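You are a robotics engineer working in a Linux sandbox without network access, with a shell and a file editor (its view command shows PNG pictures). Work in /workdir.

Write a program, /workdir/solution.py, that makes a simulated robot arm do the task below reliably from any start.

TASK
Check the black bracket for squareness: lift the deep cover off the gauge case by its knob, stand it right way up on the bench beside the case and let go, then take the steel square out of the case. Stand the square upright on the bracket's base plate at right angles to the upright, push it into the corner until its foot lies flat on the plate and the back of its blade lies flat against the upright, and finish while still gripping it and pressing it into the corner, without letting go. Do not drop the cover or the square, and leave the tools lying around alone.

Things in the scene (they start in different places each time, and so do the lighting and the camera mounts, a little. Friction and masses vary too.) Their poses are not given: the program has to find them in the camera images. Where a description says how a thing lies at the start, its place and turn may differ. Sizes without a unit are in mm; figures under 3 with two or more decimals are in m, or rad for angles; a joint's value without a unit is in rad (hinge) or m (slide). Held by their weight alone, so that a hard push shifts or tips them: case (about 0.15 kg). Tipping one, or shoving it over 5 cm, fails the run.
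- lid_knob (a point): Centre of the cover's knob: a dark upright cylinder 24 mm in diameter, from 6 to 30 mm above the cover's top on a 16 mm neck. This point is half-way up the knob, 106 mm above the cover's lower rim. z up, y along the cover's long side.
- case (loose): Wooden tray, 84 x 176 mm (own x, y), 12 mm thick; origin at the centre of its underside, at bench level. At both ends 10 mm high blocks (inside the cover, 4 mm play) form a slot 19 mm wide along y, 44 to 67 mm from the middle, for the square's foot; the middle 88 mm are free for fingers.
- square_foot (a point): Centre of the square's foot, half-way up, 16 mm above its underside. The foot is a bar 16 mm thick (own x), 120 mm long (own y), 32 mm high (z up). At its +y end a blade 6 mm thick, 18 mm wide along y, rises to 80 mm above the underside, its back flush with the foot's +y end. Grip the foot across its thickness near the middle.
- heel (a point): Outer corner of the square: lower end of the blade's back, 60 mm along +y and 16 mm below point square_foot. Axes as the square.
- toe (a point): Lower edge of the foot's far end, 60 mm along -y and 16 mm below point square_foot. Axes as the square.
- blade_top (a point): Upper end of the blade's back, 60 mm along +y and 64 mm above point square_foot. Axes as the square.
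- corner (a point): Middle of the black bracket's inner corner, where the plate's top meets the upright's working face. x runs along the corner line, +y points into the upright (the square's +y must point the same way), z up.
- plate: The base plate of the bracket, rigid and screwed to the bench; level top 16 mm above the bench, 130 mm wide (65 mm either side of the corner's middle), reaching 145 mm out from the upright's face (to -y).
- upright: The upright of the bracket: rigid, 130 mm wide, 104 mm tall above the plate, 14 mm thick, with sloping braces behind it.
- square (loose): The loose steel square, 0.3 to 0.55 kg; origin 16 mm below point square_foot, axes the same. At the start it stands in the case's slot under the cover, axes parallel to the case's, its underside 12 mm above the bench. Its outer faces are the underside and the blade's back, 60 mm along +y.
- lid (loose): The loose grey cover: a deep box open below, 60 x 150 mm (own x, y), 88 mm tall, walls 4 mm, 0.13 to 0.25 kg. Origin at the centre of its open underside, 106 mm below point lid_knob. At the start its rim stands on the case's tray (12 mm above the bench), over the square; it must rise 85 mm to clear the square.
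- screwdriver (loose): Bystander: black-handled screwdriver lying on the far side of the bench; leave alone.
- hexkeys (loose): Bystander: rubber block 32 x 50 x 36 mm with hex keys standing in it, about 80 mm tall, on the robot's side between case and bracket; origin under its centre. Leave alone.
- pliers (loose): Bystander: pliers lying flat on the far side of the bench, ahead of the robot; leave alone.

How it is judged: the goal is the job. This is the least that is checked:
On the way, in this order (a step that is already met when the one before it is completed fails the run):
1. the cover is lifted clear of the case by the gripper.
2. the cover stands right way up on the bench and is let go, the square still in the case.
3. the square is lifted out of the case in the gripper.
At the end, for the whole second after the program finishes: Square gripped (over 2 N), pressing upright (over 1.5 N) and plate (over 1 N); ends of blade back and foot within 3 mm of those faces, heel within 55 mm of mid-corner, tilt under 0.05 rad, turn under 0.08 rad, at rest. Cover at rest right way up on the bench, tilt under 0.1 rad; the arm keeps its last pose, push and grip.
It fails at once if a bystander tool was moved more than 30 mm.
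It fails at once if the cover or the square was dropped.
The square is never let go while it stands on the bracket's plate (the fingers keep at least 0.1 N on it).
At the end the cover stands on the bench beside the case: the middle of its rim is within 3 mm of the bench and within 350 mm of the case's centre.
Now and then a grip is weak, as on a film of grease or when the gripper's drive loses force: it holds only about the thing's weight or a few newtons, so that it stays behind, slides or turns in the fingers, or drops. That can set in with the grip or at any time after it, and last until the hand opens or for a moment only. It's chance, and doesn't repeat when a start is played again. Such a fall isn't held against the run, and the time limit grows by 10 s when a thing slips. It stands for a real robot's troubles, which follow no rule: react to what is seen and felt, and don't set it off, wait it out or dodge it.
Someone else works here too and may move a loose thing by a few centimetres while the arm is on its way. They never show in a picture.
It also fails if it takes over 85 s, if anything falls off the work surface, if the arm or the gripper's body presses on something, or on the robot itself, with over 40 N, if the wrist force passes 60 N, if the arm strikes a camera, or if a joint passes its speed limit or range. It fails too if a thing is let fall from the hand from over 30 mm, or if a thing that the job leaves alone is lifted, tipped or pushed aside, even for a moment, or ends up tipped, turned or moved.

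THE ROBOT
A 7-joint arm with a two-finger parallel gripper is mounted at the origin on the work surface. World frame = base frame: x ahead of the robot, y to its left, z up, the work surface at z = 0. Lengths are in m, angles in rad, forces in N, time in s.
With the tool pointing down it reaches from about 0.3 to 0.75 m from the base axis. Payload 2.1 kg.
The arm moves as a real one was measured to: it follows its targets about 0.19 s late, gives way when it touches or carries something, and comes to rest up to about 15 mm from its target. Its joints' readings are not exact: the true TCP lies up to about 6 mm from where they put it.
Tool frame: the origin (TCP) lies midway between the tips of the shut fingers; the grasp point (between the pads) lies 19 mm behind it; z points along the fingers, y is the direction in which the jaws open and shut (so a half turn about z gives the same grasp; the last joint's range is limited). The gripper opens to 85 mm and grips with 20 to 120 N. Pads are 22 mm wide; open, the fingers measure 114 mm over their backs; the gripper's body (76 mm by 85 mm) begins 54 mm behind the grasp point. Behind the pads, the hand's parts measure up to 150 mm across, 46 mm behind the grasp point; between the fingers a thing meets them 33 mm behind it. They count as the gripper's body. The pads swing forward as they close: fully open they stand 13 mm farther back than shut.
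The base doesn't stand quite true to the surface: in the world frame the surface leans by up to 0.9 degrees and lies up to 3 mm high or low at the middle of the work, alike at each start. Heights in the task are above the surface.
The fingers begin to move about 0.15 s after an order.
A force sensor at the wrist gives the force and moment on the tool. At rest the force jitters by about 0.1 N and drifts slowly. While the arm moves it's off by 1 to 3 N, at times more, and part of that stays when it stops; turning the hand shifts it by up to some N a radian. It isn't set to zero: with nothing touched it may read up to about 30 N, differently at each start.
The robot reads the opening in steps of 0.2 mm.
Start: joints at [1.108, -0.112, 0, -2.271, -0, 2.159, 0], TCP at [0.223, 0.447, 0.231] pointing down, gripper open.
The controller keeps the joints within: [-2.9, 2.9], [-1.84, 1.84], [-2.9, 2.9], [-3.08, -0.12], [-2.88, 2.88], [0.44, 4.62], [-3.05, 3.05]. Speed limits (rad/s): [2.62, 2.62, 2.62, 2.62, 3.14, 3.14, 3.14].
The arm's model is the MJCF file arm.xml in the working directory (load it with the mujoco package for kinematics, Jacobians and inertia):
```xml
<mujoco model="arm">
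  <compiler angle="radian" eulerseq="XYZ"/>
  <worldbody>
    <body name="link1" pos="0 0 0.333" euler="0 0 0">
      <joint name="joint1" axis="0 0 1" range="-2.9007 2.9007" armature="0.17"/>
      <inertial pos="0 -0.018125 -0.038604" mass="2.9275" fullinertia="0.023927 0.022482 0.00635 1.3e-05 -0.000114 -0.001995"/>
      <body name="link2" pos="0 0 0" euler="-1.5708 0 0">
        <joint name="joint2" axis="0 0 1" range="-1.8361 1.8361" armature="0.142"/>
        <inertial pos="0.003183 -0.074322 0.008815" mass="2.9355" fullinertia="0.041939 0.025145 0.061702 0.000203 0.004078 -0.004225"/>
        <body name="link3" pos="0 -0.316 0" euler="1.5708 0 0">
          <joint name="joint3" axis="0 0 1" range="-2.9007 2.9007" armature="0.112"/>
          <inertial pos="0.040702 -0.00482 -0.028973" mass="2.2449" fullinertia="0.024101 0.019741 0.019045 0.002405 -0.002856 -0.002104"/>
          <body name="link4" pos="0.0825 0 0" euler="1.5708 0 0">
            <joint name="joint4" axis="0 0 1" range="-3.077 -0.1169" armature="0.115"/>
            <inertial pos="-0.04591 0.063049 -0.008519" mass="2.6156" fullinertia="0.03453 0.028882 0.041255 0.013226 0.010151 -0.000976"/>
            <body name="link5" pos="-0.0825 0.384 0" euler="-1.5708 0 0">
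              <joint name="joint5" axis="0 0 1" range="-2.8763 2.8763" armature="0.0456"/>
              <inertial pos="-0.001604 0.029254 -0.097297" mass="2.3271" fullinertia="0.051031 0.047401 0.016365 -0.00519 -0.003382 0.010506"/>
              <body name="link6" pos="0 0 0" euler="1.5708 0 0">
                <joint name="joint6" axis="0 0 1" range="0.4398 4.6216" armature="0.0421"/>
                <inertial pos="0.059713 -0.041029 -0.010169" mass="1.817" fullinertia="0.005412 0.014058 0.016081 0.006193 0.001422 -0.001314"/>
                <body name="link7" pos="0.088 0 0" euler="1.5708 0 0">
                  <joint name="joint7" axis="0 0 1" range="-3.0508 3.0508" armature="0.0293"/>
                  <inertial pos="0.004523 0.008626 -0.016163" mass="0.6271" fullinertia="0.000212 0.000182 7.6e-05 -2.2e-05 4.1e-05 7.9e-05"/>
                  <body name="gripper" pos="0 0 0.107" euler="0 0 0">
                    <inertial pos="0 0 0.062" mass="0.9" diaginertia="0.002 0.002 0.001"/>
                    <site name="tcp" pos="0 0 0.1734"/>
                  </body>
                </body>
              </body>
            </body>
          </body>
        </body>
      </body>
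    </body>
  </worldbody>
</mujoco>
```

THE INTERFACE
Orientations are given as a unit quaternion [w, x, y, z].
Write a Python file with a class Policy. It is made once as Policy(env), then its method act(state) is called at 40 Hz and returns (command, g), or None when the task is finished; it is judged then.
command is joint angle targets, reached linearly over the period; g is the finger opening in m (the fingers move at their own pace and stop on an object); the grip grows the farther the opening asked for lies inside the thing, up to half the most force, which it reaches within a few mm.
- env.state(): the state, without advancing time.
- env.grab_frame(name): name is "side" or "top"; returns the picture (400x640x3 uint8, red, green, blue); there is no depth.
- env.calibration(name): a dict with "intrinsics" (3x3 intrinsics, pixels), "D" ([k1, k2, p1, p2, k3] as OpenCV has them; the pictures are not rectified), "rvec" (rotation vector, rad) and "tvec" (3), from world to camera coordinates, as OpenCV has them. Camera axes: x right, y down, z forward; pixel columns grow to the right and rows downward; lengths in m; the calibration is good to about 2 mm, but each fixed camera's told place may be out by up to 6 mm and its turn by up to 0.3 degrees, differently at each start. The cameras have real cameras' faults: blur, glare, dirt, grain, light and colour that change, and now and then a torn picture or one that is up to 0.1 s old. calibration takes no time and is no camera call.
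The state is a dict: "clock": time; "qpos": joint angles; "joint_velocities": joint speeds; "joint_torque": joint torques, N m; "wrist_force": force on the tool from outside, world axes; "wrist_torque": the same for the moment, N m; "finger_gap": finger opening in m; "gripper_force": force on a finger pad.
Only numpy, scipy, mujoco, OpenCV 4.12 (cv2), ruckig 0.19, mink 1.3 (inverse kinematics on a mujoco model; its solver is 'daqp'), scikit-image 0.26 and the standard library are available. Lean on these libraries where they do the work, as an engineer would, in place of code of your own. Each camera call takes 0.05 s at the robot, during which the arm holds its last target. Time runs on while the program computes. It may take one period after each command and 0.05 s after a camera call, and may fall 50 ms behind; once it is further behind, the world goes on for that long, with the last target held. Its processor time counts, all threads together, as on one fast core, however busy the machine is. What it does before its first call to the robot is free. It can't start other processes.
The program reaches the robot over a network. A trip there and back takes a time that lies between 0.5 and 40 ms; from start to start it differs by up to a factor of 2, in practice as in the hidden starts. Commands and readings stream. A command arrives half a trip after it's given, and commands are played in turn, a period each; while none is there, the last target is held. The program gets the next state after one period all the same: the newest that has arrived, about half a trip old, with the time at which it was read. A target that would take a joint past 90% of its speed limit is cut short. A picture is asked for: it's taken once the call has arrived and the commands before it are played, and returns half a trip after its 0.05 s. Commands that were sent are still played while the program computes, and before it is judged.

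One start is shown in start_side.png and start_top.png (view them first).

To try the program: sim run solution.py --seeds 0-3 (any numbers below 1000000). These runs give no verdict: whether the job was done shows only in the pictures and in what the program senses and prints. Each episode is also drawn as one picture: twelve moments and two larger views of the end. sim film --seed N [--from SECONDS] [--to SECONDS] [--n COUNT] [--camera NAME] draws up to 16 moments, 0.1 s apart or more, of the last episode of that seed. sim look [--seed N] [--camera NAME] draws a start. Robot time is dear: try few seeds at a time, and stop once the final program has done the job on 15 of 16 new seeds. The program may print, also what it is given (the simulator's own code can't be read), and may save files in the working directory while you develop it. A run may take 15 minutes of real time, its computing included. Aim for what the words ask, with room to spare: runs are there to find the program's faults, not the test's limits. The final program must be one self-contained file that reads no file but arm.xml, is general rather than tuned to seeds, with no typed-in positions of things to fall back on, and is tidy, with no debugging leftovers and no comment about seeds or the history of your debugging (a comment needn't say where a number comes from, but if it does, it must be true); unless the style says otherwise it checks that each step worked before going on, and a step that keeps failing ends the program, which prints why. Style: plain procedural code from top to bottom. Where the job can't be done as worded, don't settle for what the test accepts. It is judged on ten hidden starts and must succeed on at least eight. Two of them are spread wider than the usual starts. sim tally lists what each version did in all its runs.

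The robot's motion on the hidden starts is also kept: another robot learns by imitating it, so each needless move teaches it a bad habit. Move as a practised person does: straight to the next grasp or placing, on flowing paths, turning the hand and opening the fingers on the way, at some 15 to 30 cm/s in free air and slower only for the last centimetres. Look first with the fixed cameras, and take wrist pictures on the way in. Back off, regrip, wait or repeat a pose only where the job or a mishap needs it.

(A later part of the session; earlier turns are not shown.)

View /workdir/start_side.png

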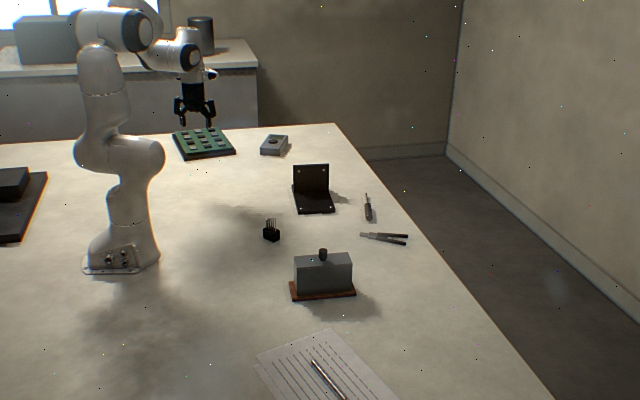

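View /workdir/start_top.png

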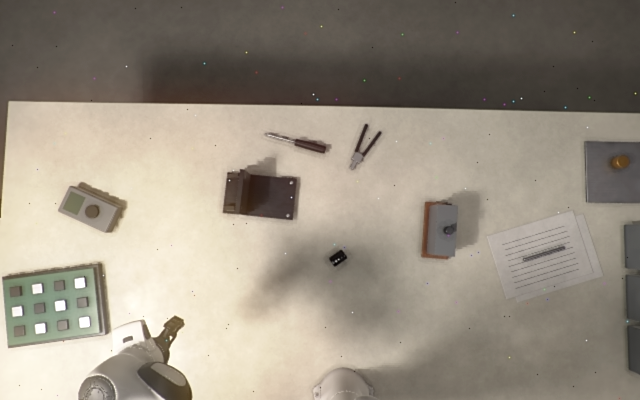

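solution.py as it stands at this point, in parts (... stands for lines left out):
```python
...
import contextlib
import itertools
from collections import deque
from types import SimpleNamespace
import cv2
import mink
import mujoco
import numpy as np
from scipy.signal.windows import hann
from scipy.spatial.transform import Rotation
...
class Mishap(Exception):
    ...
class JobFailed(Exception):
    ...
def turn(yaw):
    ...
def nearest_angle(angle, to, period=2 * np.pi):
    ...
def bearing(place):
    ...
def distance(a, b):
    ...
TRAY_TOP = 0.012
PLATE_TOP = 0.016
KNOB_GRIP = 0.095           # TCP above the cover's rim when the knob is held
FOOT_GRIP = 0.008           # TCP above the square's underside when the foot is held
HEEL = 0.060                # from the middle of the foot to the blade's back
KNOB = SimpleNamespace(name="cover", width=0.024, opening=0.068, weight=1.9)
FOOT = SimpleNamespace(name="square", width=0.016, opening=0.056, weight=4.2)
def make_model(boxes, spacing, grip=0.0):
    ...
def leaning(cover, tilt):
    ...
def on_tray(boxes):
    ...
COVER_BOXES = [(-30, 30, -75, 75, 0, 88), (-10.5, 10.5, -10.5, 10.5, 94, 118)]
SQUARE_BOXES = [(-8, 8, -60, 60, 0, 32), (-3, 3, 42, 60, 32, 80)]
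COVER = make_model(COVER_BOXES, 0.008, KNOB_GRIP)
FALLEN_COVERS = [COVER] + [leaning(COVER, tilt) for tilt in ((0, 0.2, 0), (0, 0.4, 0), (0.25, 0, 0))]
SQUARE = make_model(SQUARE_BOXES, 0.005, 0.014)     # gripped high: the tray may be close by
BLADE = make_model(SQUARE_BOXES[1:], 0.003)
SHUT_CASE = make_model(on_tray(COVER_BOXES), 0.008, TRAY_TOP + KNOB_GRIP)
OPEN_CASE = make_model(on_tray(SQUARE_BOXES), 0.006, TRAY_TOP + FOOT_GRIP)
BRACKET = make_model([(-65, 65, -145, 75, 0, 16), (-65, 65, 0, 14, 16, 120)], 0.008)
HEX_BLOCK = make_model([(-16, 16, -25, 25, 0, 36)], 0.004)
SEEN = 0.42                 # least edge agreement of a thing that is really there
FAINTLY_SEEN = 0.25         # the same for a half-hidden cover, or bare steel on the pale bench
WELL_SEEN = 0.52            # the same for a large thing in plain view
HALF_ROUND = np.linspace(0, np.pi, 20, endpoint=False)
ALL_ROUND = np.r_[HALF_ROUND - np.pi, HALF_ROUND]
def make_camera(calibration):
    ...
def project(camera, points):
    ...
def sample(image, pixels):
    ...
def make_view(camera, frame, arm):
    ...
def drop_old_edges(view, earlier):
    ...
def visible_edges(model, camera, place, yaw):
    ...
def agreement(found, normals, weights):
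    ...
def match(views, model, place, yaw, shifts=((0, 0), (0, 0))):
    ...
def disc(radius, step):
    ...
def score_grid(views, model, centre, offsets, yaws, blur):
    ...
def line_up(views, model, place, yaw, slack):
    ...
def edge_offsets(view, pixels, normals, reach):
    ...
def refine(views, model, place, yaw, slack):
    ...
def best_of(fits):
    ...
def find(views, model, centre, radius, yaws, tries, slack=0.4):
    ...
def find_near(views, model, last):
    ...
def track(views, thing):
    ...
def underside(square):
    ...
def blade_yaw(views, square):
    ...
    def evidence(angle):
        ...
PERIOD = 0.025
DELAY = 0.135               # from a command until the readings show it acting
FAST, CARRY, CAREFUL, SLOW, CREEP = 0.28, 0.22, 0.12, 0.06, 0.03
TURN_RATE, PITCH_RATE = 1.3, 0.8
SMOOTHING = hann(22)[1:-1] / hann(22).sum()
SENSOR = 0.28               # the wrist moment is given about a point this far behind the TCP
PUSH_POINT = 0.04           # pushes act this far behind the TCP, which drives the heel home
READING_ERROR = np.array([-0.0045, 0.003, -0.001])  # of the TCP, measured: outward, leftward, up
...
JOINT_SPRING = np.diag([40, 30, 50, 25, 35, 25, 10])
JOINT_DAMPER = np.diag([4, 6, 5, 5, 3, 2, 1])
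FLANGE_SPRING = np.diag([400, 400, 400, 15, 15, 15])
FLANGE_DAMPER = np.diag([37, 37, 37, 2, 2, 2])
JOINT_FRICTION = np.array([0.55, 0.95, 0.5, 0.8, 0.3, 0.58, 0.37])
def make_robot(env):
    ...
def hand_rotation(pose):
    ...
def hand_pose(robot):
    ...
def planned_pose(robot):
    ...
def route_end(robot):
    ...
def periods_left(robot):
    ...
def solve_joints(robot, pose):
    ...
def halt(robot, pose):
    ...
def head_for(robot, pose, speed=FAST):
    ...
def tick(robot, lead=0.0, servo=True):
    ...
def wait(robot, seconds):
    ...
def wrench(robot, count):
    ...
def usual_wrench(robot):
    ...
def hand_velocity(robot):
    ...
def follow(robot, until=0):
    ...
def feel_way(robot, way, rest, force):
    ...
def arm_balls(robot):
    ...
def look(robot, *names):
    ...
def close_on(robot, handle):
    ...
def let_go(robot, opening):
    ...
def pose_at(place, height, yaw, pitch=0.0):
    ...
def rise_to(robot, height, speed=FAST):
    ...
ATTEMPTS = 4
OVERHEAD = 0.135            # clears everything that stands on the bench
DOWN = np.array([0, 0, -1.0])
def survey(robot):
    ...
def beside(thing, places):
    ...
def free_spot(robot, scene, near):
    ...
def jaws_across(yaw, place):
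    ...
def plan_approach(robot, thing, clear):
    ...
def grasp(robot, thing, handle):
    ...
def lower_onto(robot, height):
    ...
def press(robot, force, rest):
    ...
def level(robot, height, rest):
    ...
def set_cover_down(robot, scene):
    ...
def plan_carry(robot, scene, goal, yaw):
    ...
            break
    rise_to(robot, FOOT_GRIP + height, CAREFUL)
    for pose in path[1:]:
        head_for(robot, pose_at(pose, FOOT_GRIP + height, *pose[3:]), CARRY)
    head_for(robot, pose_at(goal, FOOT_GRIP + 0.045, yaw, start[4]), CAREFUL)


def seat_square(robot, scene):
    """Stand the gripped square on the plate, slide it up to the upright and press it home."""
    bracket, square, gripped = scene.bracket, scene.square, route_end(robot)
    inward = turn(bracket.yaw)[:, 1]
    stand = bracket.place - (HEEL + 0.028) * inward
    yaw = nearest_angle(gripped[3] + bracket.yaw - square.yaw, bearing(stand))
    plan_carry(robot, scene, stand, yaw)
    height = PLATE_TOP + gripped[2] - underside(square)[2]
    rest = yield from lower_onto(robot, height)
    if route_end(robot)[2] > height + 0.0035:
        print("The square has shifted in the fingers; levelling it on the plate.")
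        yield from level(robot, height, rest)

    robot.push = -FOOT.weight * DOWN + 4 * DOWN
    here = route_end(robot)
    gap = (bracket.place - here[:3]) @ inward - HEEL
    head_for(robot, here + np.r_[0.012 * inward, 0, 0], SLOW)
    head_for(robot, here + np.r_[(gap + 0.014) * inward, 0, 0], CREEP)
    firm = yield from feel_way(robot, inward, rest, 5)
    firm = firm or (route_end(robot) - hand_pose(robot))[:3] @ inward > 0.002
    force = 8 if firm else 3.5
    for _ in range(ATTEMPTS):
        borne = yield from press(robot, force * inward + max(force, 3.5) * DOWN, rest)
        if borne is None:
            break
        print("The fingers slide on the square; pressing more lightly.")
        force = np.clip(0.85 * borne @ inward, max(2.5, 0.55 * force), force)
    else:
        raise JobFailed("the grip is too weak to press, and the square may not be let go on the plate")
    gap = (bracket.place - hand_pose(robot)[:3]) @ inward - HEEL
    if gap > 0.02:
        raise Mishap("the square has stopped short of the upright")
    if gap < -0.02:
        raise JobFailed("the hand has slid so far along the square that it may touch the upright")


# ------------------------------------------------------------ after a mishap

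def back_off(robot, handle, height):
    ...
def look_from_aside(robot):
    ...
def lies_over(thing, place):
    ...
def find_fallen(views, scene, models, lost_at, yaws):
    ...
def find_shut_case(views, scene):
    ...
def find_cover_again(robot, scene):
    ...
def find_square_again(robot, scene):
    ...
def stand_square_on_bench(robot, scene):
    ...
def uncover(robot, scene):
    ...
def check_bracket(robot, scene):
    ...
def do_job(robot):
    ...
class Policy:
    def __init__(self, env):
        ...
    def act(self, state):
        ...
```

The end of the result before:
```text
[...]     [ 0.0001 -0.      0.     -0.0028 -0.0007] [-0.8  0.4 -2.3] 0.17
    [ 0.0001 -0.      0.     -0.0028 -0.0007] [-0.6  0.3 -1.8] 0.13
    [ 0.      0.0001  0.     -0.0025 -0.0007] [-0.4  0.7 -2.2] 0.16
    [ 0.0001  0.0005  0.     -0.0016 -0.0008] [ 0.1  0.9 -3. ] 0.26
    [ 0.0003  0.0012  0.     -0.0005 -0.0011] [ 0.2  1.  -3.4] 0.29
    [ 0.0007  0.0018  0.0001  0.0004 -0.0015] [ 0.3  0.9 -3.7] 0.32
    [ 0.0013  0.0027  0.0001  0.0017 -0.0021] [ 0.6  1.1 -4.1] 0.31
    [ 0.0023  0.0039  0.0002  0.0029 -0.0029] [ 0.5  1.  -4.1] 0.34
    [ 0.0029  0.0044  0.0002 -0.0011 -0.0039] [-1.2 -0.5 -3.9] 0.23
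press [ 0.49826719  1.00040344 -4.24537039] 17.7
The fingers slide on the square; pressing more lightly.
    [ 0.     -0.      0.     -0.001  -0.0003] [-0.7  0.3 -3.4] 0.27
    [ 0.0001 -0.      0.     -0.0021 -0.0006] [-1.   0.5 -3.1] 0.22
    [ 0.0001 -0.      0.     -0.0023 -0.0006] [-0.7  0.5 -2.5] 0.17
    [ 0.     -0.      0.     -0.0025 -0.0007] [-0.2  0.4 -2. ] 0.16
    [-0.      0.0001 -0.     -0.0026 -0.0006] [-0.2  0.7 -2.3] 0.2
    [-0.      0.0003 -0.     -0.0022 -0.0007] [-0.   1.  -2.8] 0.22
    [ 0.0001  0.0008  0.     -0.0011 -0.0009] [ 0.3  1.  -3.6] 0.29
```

```bash
cd /workdir && python - <<'E'
s=open('solution.py').read()
old=s[s.index("    robot.push = -FOOT.weight * DOWN + 4 * DOWN\n"):s.index("    if gap > 0.02:")]
s=s.replace(old,"""    robot.push = -FOOT.weight * DOWN + 4 * DOWN
    here = route_end(robot)
    head_for(robot, here + np.r_[0.012 * inward, 0, 0], SLOW)
    head_for(robot, here + np.r_[(heel_gap(robot, bracket) + 0.014) * inward, 0, 0], CREEP)
    yield from wait(robot, 0.5)     # the slide gets going, and the touchdown's jolt fades
    firm = yield from feel_way(robot, inward, rest, 5)
    firm = firm or (route_end(robot) - hand_pose(robot))[:3] @ inward > 0.002

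    force = 8 if firm else 3.5
    for _ in range(ATTEMPTS):
        borne = yield from press(robot, force * inward + max(force, 3.5) * DOWN, rest)
        gap = heel_gap(robot, bracket)
        if borne is None:
            break
        if gap < 0.002:             # farther out, it is the square that has slid on
            print("The fingers slide on the square; pressing more lightly.")
            force = np.clip(0.85 * borne @ inward, max(2.5, 0.55 * force), force)
    else:
        raise JobFailed("the grip is too weak to press, and the square may not be let go on the plate")
""")
s=s.replace('''def seat_square(robot, scene):''','''def heel_gap(robot, bracket):
    """From the heel to the upright, if the square is held by the middle of its foot."""
    return (bracket.place - hand_pose(robot)[:3]) @ turn(bracket.yaw)[:, 1] - HEEL


def seat_square(robot, scene):''')
open('solution.py','w').write(s)
E
sed -n '/^def heel_gap/,/^# ---.*after a mishap/p' solution.py
export OPENBLAS_NUM_THREADS=1; WIDE=1 timeout 3400 python dev/mysim.py 105 - - - - - - - - - - "twist(1,-.2,.005)" "twist(1,.2,.005)" "twist(1,-.06,.002)" "twist(1,.06,.002)" "slip('square',1,.8,.15)" "slip('lid',1,.8,.1)" "shove(['case','square'],.15,True)" - - - | grep -v '^   \['
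```

```text
def heel_gap(robot, bracket):
    """From the heel to the upright, if the square is held by the middle of its foot."""
    return (bracket.place - hand_pose(robot)[:3]) @ turn(bracket.yaw)[:, 1] - HEEL


def seat_square(robot, scene):
    """Stand the gripped square on the plate, slide it up to the upright and press it home."""
    bracket, square, gripped = scene.bracket, scene.square, route_end(robot)
    inward = turn(bracket.yaw)[:, 1]
    stand = bracket.place - (HEEL + 0.028) * inward
    yaw = nearest_angle(gripped[3] + bracket.yaw - square.yaw, bearing(stand))
    plan_carry(robot, scene, stand, yaw)
    height = PLATE_TOP + gripped[2] - underside(square)[2]
    rest = yield from lower_onto(robot, height)
    if route_end(robot)[2] > height + 0.0035:
        print("The square has shifted in the fingers; levelling it on the plate.")
        yield from level(robot, height, rest)

    robot.push = -FOOT.weight * DOWN + 4 * DOWN
    here = route_end(robot)
    head_for(robot, here + np.r_[0.012 * inward, 0, 0], SLOW)
    head_for(robot, here + np.r_[(heel_gap(robot, bracket) + 0.014) * inward, 0, 0], CREEP)
    yield from wait(robot, 0.5)     # the slide gets going, and the touchdown's jolt fades
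    firm = yield from feel_way(robot, inward, rest, 5)
    firm = firm or (route_end(robot) - hand_pose(robot))[:3] @ inward > 0.002

    force = 8 if firm else 3.5
    for _ in range(ATTEMPTS):
        borne = yield from press(robot, force * inward + max(force, 3.5) * DOWN, rest)
        gap = heel_gap(robot, bracket)
        if borne is None:
            break
        if gap < 0.002:             # farther out, it is the square that has slid on
            print("The fingers slide on the square; pressing more lightly.")
            force = np.clip(0.85 * borne @ inward, max(2.5, 0.55 * force), force)
    else:
        raise JobFailed("the grip is too weak to press, and the square may not be let go on the plate")
    if gap > 0.02:
        raise Mishap("the square has stopped short of the upright")
    if gap < -0.02:
        raise JobFailed("the hand has slid so far along the square that it may touch the upright")


# ------------------------------------------------------------ after a mishap
== 105 -
   OK t=17.5 peak=14 up=9.2/9.4 plate=7.3/7.5 gaps=[-0.  0.  0. -0.] eul=[ 0.     0.006 -0.001] lid up=1.00 z=-0.000 sq up=1.00 z=0.016 letgo=0
== 106 -
   OK t=17.1 peak=13 up=8.9/9.5 plate=5.9/7.1 gaps=[-0.  0.  0. -0.] eul=[ 0.     0.005 -0.   ] lid up=1.00 z=-0.000 sq up=1.00 z=0.016 letgo=0
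== 107 -
   OK t=17.7 peak=11 up=8.8/9.8 plate=8.0/8.6 gaps=[-0. -0. -0. -0.] eul=[0.    0.002 0.003] lid up=1.00 z=-0.000 sq up=1.00 z=0.016 letgo=0
== 108 -
   OK t=18.1 peak=13 up=9.1/9.1 plate=8.6/8.6 gaps=[-0. -0. -0. -0.] eul=[ 0.     0.    -0.001] lid up=1.00 z=-0.000 sq up=1.00 z=0.016 letgo=0
== 109 -
   OK t=16.3 peak=12 up=9.4/9.7 plate=7.1/7.8 gaps=[-0. -0. -0. -0.] eul=[ 0.    -0.003  0.003] lid up=1.00 z=-0.000 sq up=1.00 z=0.016 letgo=0
== 110 -
   OK t=18.2 peak=12 up=8.0/8.3 plate=6.9/7.3 gaps=[ 0.1 -0.   0.   0. ] eul=[-0.     0.003 -0.01 ] lid up=1.00 z=-0.000 sq up=1.00 z=0.016 letgo=0
== 111 -
   OK t=18.9 peak=12 up=7.4/7.5 plate=6.6/6.7 gaps=[0. 0. 0. 0.] eul=[-0.     0.005  0.004] lid up=1.00 z=-0.000 sq up=1.00 z=0.016 letgo=0
== 112 -
   OK t=16.8 peak=10 up=8.1/8.7 plate=8.0/9.2 gaps=[ 0. -0. -0.  0.] eul=[0.    0.001 0.006] lid up=1.00 z=-0.000 sq up=1.00 z=0.016 letgo=0
== 113 -
   OK t=16.7 peak=13 up=9.6/12.0 plate=9.6/10.0 gaps=[-0. -0. -0. -0.] eul=[0.    0.004 0.003] lid up=1.00 z=-0.000 sq up=1.00 z=0.016 letgo=0
== 114 -
   OK t=18.6 peak=15 up=8.4/9.2 plate=6.8/7.2 gaps=[-0. -0. -0. -0.] eul=[0.    0.002 0.   ] lid up=1.00 z=-0.000 sq up=1.00 z=0.016 letgo=0
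== 115 twist(1,-.2,.005)
The square has shifted in the fingers; levelling it on the plate.
Mishap at 20.4 s: the square does not come to lie flat.
Mishap at 21.0 s: the hand ran into something.
   OK t=39.9 peak=19 up=8.6/9.3 plate=5.9/6.7 gaps=[0. 0. 0. 0.] eul=[-0.     0.003  0.005] lid up=1.00 z=-0.000 sq up=1.00 z=0.016 letgo=0
== 116 twist(1,.2,.005)
The square has shifted in the fingers; levelling it on the plate.
   OK t=22.3 peak=13 up=8.5/8.6 plate=7.5/7.6 gaps=[-0. -0. -0. -0.] eul=[ 0.     0.002 -0.002] lid up=1.00 z=-0.000 sq up=1.00 z=0.016 letgo=0
== 117 twist(1,-.06,.002)
The square has shifted in the fingers; levelling it on the plate.
   OK t=21.0 peak=16 up=7.2/7.7 plate=6.8/7.3 gaps=[-0. -0. -0.  0.] eul=[ 0.     0.003 -0.002] lid up=1.00 z=-0.000 sq up=1.00 z=0.016 letgo=0
== 118 twist(1,.06,.002)
The square has shifted in the fingers; levelling it on the plate.
   OK t=22.7 peak=13 up=8.2/8.5 plate=7.3/8.0 gaps=[ 0. -0.  0.  0.] eul=[-0.    -0.002  0.009] lid up=1.00 z=-0.000 sq up=1.00 z=0.016 letgo=0
== 119 slip('square',1,.8,.15)
Mishap at 12.4 s: the hand ran into something.
   OK t=34.3 peak=17 up=6.7/7.3 plate=8.8/8.9 gaps=[ 0. -0. -0.  0.] eul=[-0.     0.002  0.008] lid up=1.00 z=-0.000 sq up=1.00 z=0.016 letgo=0
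== 120 slip('lid',1,.8,.1)
   OK t=15.2 peak=10 up=8.2/8.7 plate=8.0/9.0 gaps=[-0. -0. -0. -0.] eul=[-0.    -0.001  0.004] lid up=1.00 z=-0.000 sq up=1.00 z=0.016 letgo=0
== 121 shove(['case','square'],.15,True)
  shove 8.15 [0.021 0.001]
The square has been moved; following it.
   OK t=17.4 peak=12 up=8.2/8.7 plate=6.6/7.8 gaps=[-0. -0. -0.  0.] eul=[ 0.    -0.001  0.004] lid up=1.00 z=-0.000 sq up=1.00 z=0.016 letgo=0
== 122 -
   OK t=16.4 peak=10 up=8.6/8.9 plate=7.2/7.6 gaps=[-0. -0. -0. -0.] eul=[0.    0.002 0.003] lid up=1.00 z=-0.000 sq up=1.00 z=0.016 letgo=0
== 123 -
   OK t=17.6 peak=11 up=7.8/8.2 plate=7.7/8.7 gaps=[ 0. -0. -0.  0.] eul=[-0.    -0.001  0.006] lid up=1.00 z=-0.000 sq up=1.00 z=0.016 letgo=0
== 124 -
   OK t=16.6 peak=12 up=7.9/8.2 plate=6.9/7.7 gaps=[-0. -0. -0. -0.] eul=[0.    0.002 0.003] lid up=1.00 z=-0.000 sq up=1.00 z=0.016 letgo=0
```

```bash
cd /workdir && md5sum solution.py && sim run solution.py --seeds 100-103
```

```text
855a06dd0763146cb91433198d296ab8  solution.py
seed 100: ran (19.15 s, 0.56 s of it while the program computed)
  peaks (forces smoothed over 0.04 s; joint_speed as a share of its limit): {'wrist_N': 13.65, 'joint_speed': 0.37}
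  printed:
    The square is pressed into the corner.
seed 101: ran (17.22 s, 0.63 s of it while the program computed)
  peaks (forces smoothed over 0.04 s; joint_speed as a share of its limit): {'wrist_N': 9.5, 'joint_speed': 0.37}
  printed:
    The square is pressed into the corner.
seed 102: ran (17.55 s, 0.83 s of it while the program computed)
  peaks (forces smoothed over 0.04 s; joint_speed as a share of its limit): {'wrist_N': 8.55, 'joint_speed': 0.36}
  printed:
    The square is pressed into the corner.
seed 103: ran (16.88 s, 0.65 s of it while the program computed)
  peaks (forces smoothed over 0.04 s; joint_speed as a share of its limit): {'wrist_N': 9.38, 'joint_speed': 0.36}
  printed:
    The square is pressed into the corner.
seed 100 drawn, picture: /workdir/pics/film_63_100.png
seed 101 drawn, picture: /workdir/pics/film_63_101.png
seed 102 drawn, picture: /workdir/pics/film_63_102.png
seed 103 drawn, picture: /workdir/pics/film_63_103.png
4 run
```

View /workdir/pics/film_63_100.png

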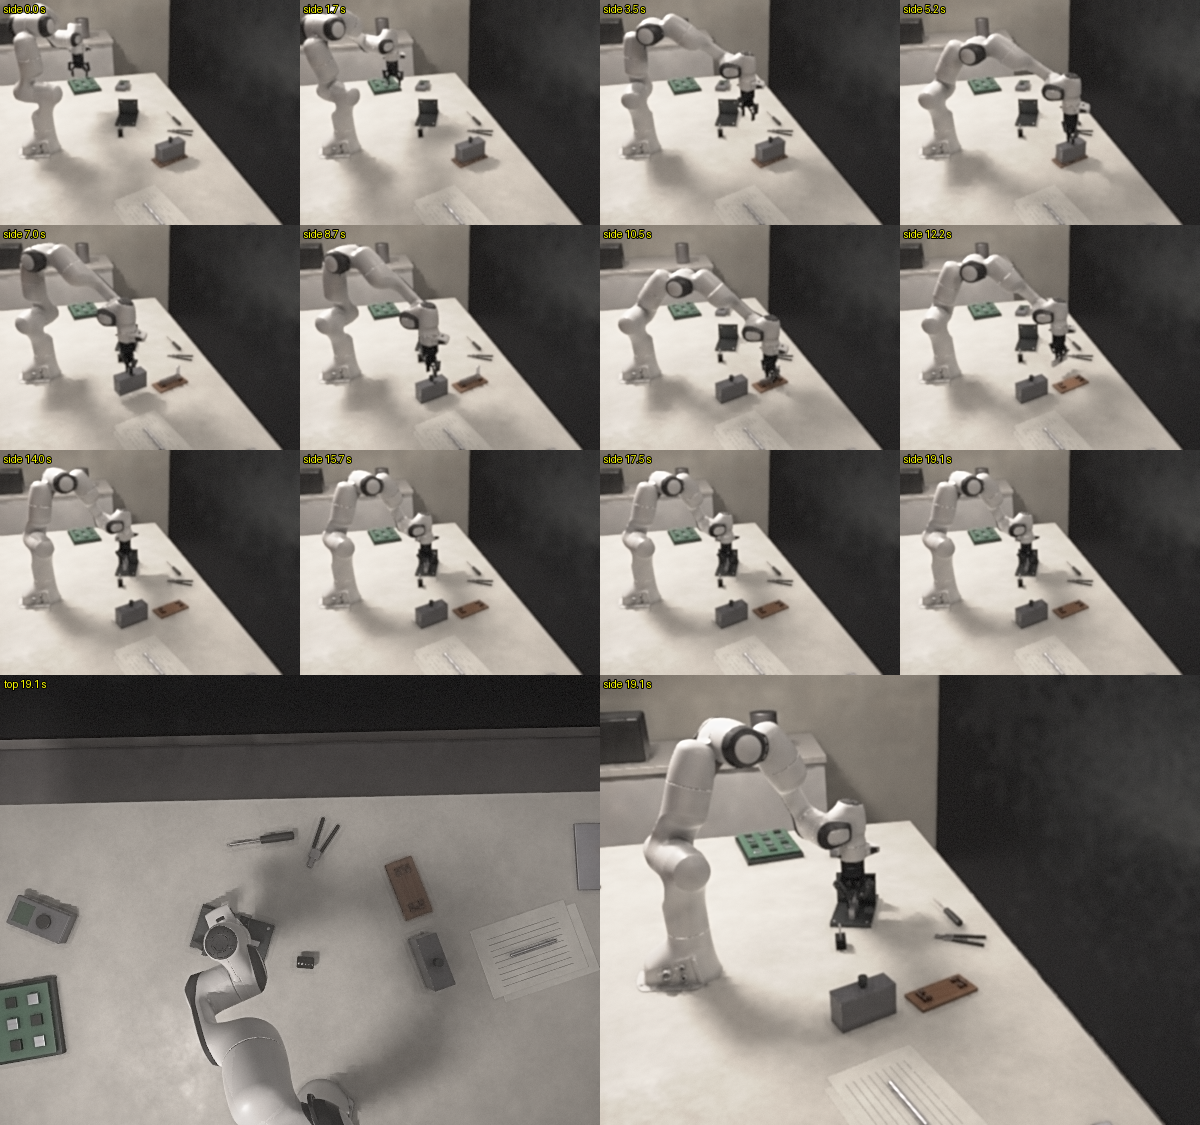

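```bash
cd /workdir && sim run solution.py --seeds 104-109
```

```text
seed 104: ran (16.54 s, 0.58 s of it while the program computed)
  peaks (forces smoothed over 0.04 s; joint_speed as a share of its limit): {'wrist_N': 8.17, 'joint_speed': 0.38}
  printed:
    The square is pressed into the corner.
seed 105: ran (16.92 s, 0.57 s of it while the program computed)
  peaks (forces smoothed over 0.04 s; joint_speed as a share of its limit): {'wrist_N': 8.27, 'joint_speed': 0.34}
  printed:
    The square is pressed into the corner.
seed 106: ran (17.58 s, 0.56 s of it while the program computed)
  peaks (forces smoothed over 0.04 s; joint_speed as a share of its limit): {'wrist_N': 9.29, 'joint_speed': 0.29}
  printed:
    The square is pressed into the corner.
seed 107: ran (16.31 s, 0.66 s of it while the program computed)
  peaks (forces smoothed over 0.04 s; joint_speed as a share of its limit): {'wrist_N': 8.91, 'joint_speed': 0.29}
  printed:
    The square is pressed into the corner.
seed 108: ran (17.02 s, 0.53 s of it while the program computed)
  peaks (forces smoothed over 0.04 s; joint_speed as a share of its limit): {'wrist_N': 11.02, 'joint_speed': 0.32}
  printed:
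    The square is pressed into the corner.
seed 109: ran (18.57 s, 0.38 s of it while the program computed)
  peaks (forces smoothed over 0.04 s; joint_speed as a share of its limit): {'wrist_N': 13.82, 'joint_speed': 0.31}
  printed:
    The square is pressed into the corner.
seed 104 drawn, picture: /workdir/pics/film_69_104.png
seed 105 drawn, picture: /workdir/pics/film_69_105.png
seed 106 drawn, picture: /workdir/pics/film_69_106.png
seed 107 drawn, picture: /workdir/pics/film_69_107.png
seed 108 drawn, picture: /workdir/pics/film_69_108.png
seed 109 drawn, picture: /workdir/pics/film_69_109.png
6 run
```

```bash
cd /workdir && sim run solution.py --seeds 110-115; sim tally | tail -3
```

```text
seed 110: ran (16.96 s, 0.53 s of it while the program computed)
  peaks (forces smoothed over 0.04 s; joint_speed as a share of its limit): {'wrist_N': 8.64, 'joint_speed': 0.36}
  printed:
    The square is pressed into the corner.
seed 111: ran (19.42 s, 0.56 s of it while the program computed)
  peaks (forces smoothed over 0.04 s; joint_speed as a share of its limit): {'wrist_N': 11.67, 'joint_speed': 0.3}
  printed:
    The square is pressed into the corner.
seed 112: ran (17.22 s, 0.56 s of it while the program computed)
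  peaks (forces smoothed over 0.04 s; joint_speed as a share of its limit): {'wrist_N': 8.87, 'joint_speed': 0.26}
  printed:
    The square is pressed into the corner.
seed 113: ran (16.27 s, 0.52 s of it while the program computed)
  peaks (forces smoothed over 0.04 s; joint_speed as a share of its limit): {'wrist_N': 9.59, 'joint_speed': 0.36}
  printed:
    The square is pressed into the corner.
seed 114: ran (18.02 s, 0.54 s of it while the program computed)
  peaks (forces smoothed over 0.04 s; joint_speed as a share of its limit): {'wrist_N': 9.36, 'joint_speed': 0.32}
  printed:
    The square is pressed into the corner.
seed 115: ran (17.62 s, 0.56 s of it while the program computed)
  peaks (forces smoothed over 0.04 s; joint_speed as a share of its limit): {'wrist_N': 9.13, 'joint_speed': 0.38}
  printed:
    The square is pressed into the corner.
seed 110 drawn, picture: /workdir/pics/film_75_110.png
seed 111 drawn, picture: /workdir/pics/film_75_111.png
seed 112 drawn, picture: /workdir/pics/film_75_112.png
seed 113 drawn, picture: /workdir/pics/film_75_113.png
seed 114 drawn, picture: /workdir/pics/film_75_114.png
seed 115 drawn, picture: /workdir/pics/film_75_115.png
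6 run
version 10, dev/logged.py: 2 runs, on seeds 32-33; peak wrist force 10 N, highest fall 0 mm, largest shift of a thing to be left alone 0 mm
version 11, dev/logged.py: 8 runs, on seeds 40-47; peak wrist force 14 N, highest fall 0 mm, largest shift of a thing to be left alone 0 mm
version 12, solution.py as it stands: 16 runs, on seeds 100-115; peak wrist force 14 N, highest fall 0 mm, largest shift of a thing to be left alone 0 mm
```

```bash
cd /workdir && python - <<'E'
import cv2,glob,numpy as np
Z=[];T=[]
for s in range(100,116):
    im=cv2.imread(sorted(glob.glob(f'pics/film_*_{s}.png'))[-1]); side=im[675:,600:]; top=im[675:,:600]
    # darkest blob near the bracket's usual place
    g=cv2.blur(cv2.cvtColor(side,6).astype(np.float32),(35,45)); r=g[150:270,200:335]; y,x=np.unravel_index(r.argmin(),r.shape); y+=150; x+=200
    c=side[y-40:y+50,x-45:x+45].astype(np.float32)/255; c=(c**.6*255).astype(np.uint8)
    c=cv2.resize(c,None,fx=4,fy=4,interpolation=cv2.INTER_CUBIC); cv2.putText(c,str(s),(5,22),0,.8,(0,255,255),2); Z.append(c)
    t=side[120:420,140:500].copy(); cv2.putText(t,str(s),(5,22),0,.8,(0,0,255),2); T.append(t)
for n,L in(('zoom',Z),('ends',T)): cv2.imwrite(f'pics/{n}.png',np.vstack([np.hstack(L[i:i+4]) for i in range(0,16,4)]))
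E
```

View /workdir/pics/zoom.png

View /workdir/pics/ends.png

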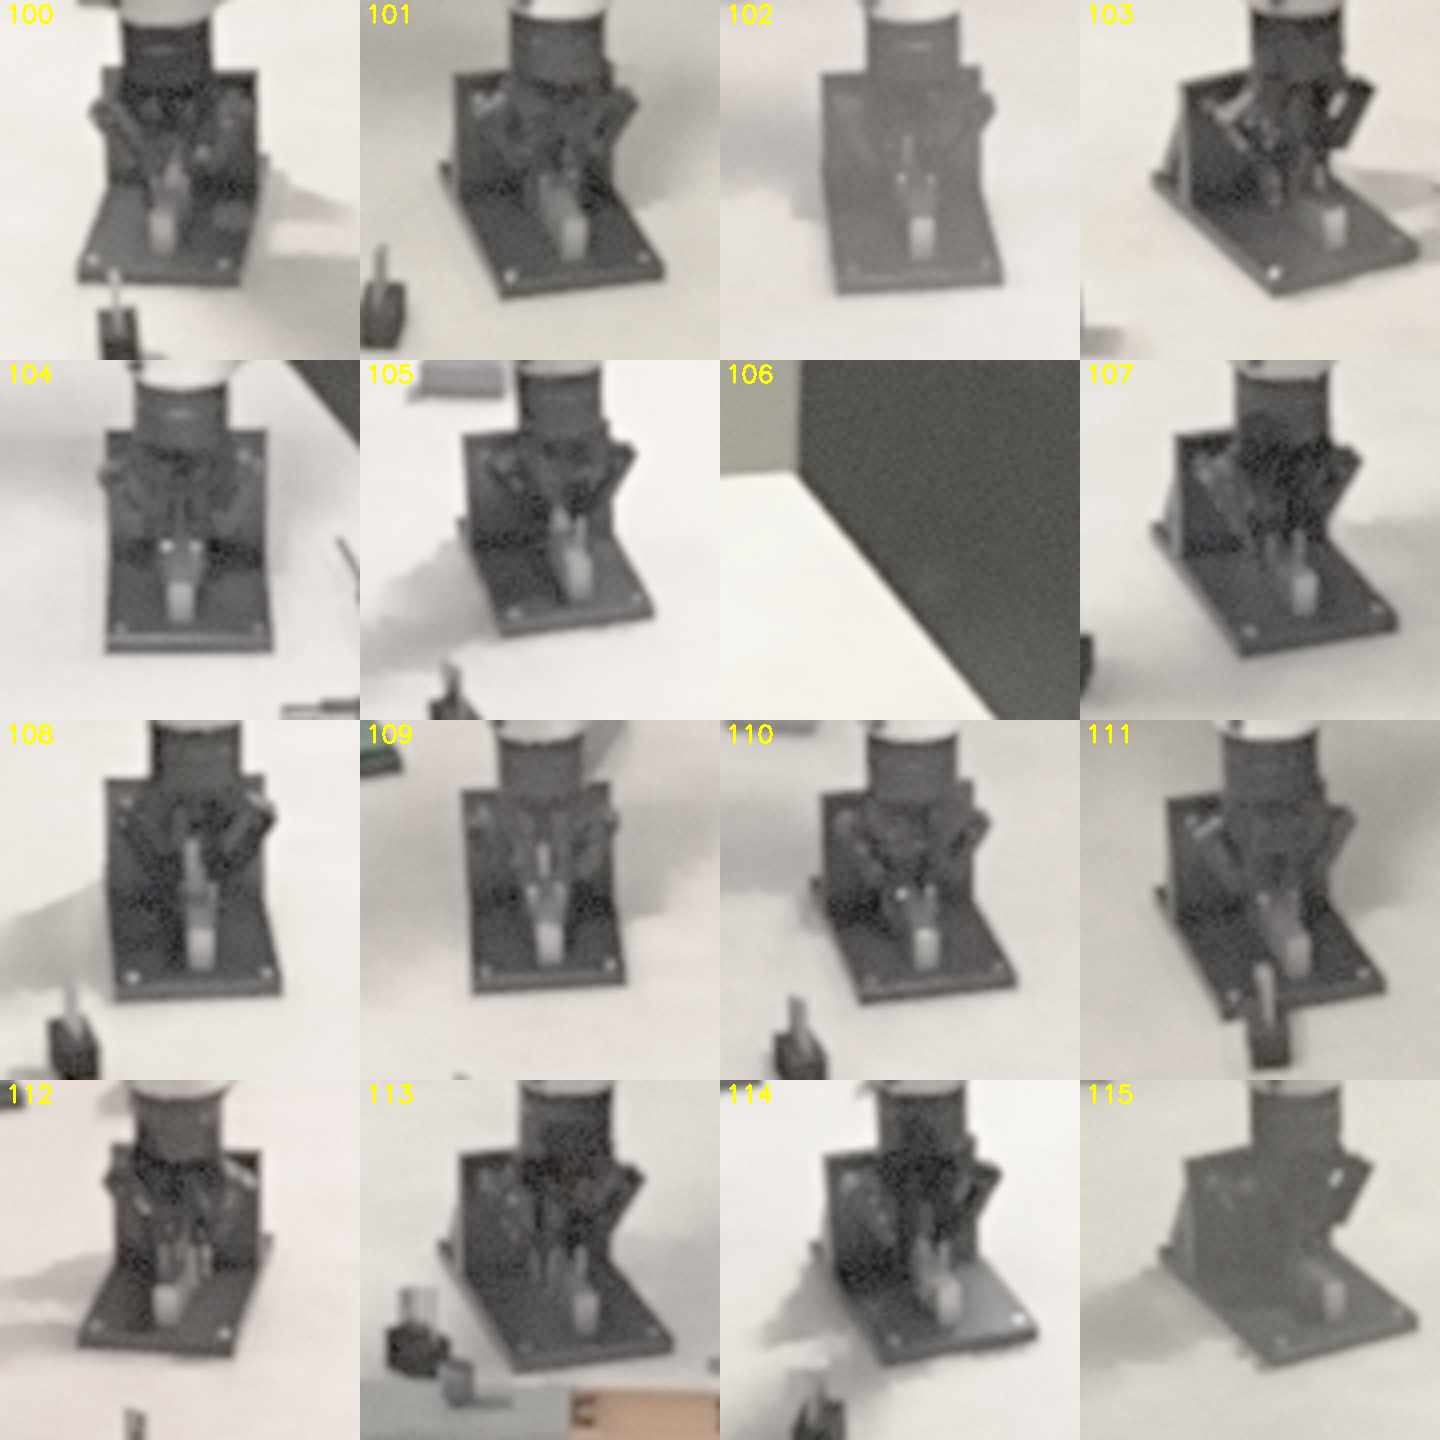

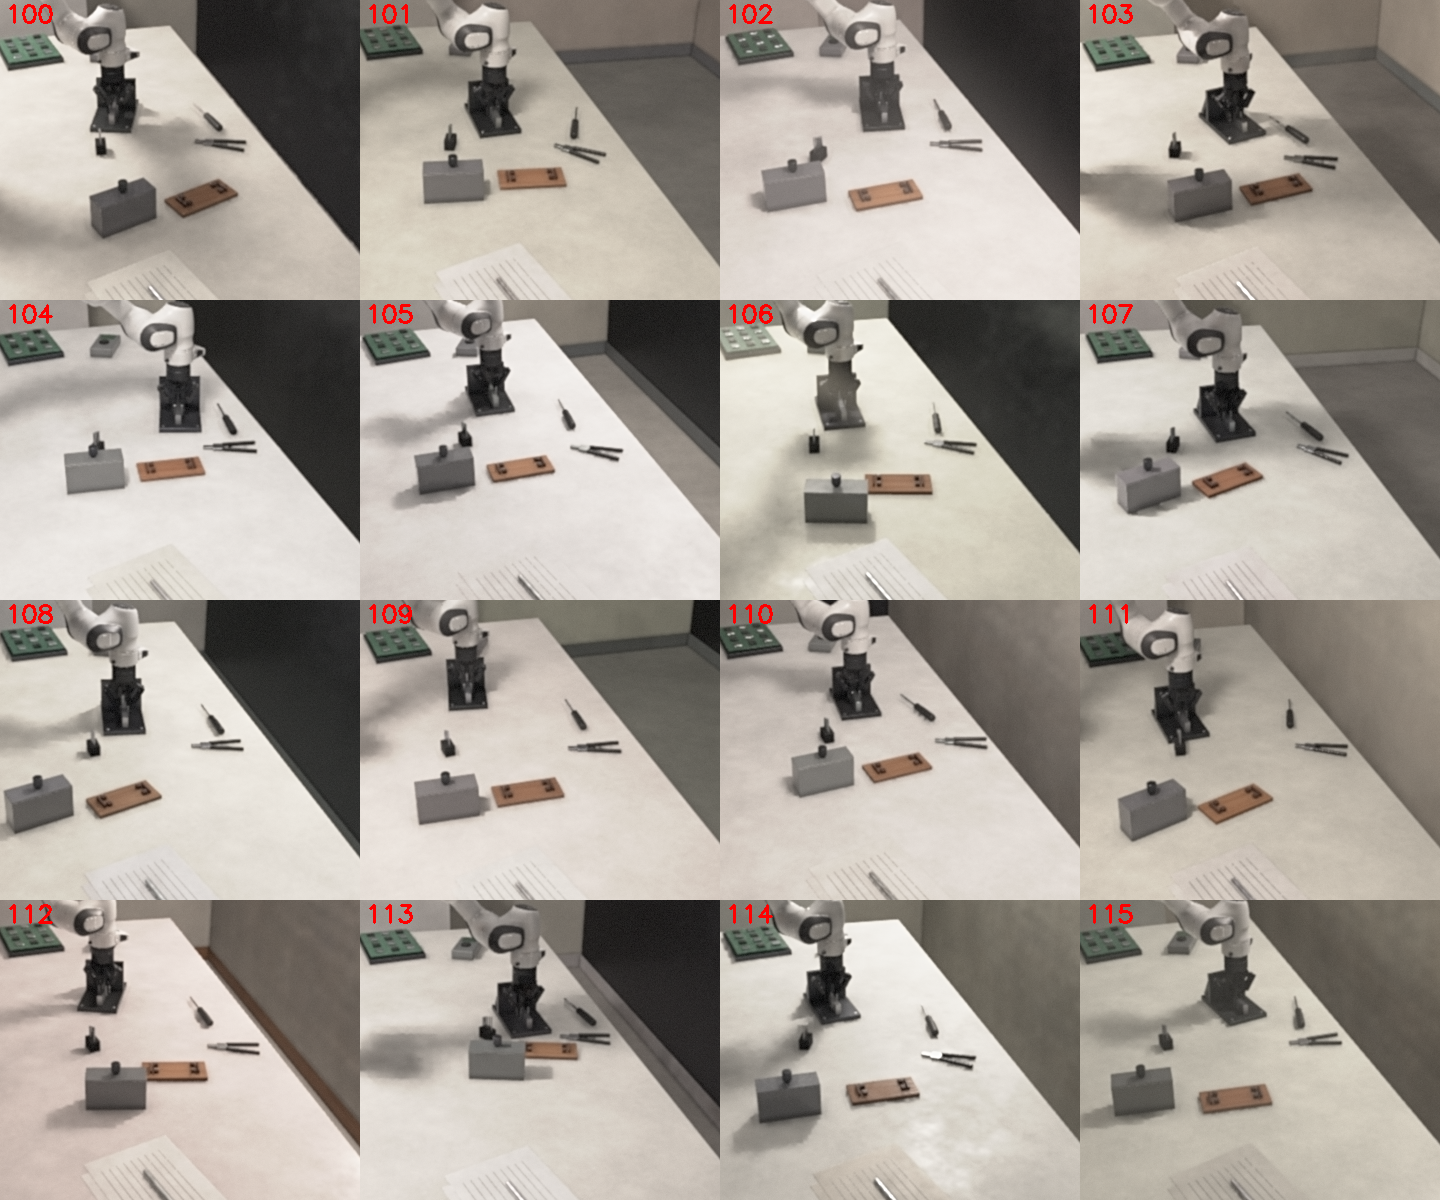

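```bash
cd /workdir && python - <<'E'
import cv2,glob,numpy as np
R=lambda s:cv2.imread(sorted(glob.glob(f'pics/film_*_{s}.png'))[-1])
c=R(106)[675:,600:][175:265,213:303]/255; c=cv2.resize((c**.8*255).astype(np.uint8),(360,360),interpolation=cv2.INTER_CUBIC)
cv2.imwrite('pics/z.png',np.hstack([c]+[R(s)[675:,:600][90:450,170:530] for s in(106,112,113)]))
E
md5sum solution.py; awk 'length>104' solution.py; grep -n -i -E 'seed|debug|todo' solution.py; wc -l solution.py
```

View /workdir/pics/z.png

```text
855a06dd0763146cb91433198d296ab8  solution.py
953 solution.py
```

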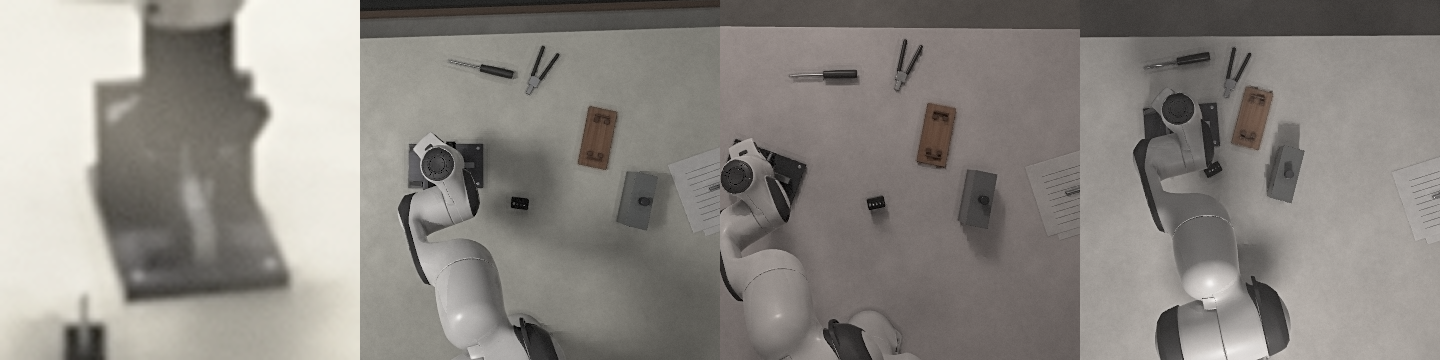

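```bash
cd /workdir && sim film --seed 106 --from 8.4 --to 13.4 --n 6 --camera side
```

```text
picture: /workdir/pics/part_1_106.png
```

View /workdir/pics/part_1_106.png

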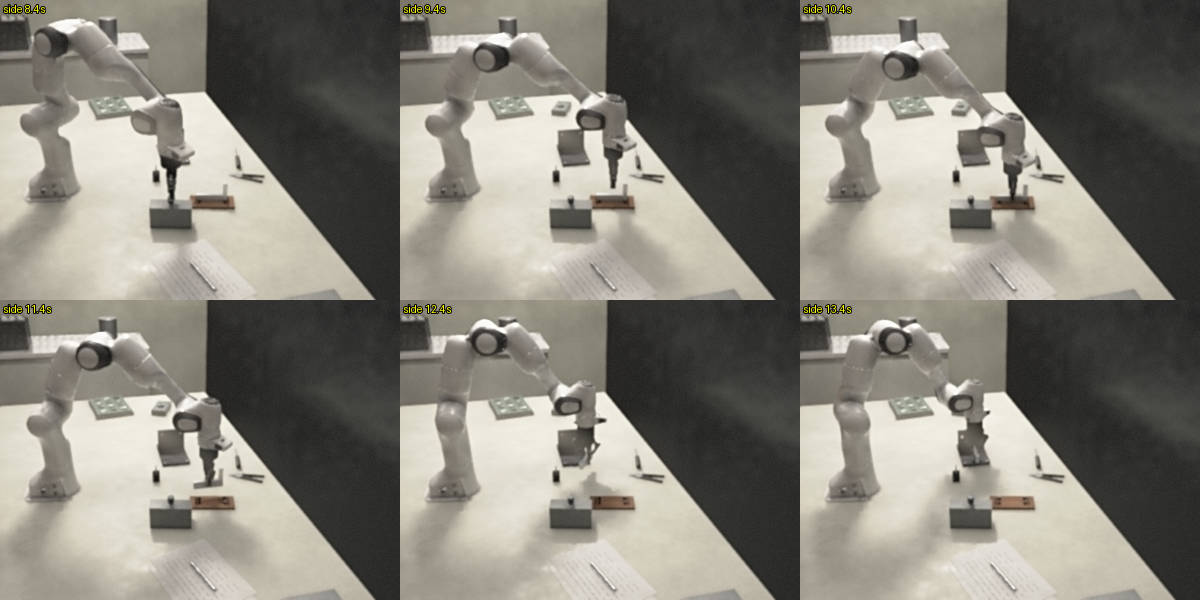

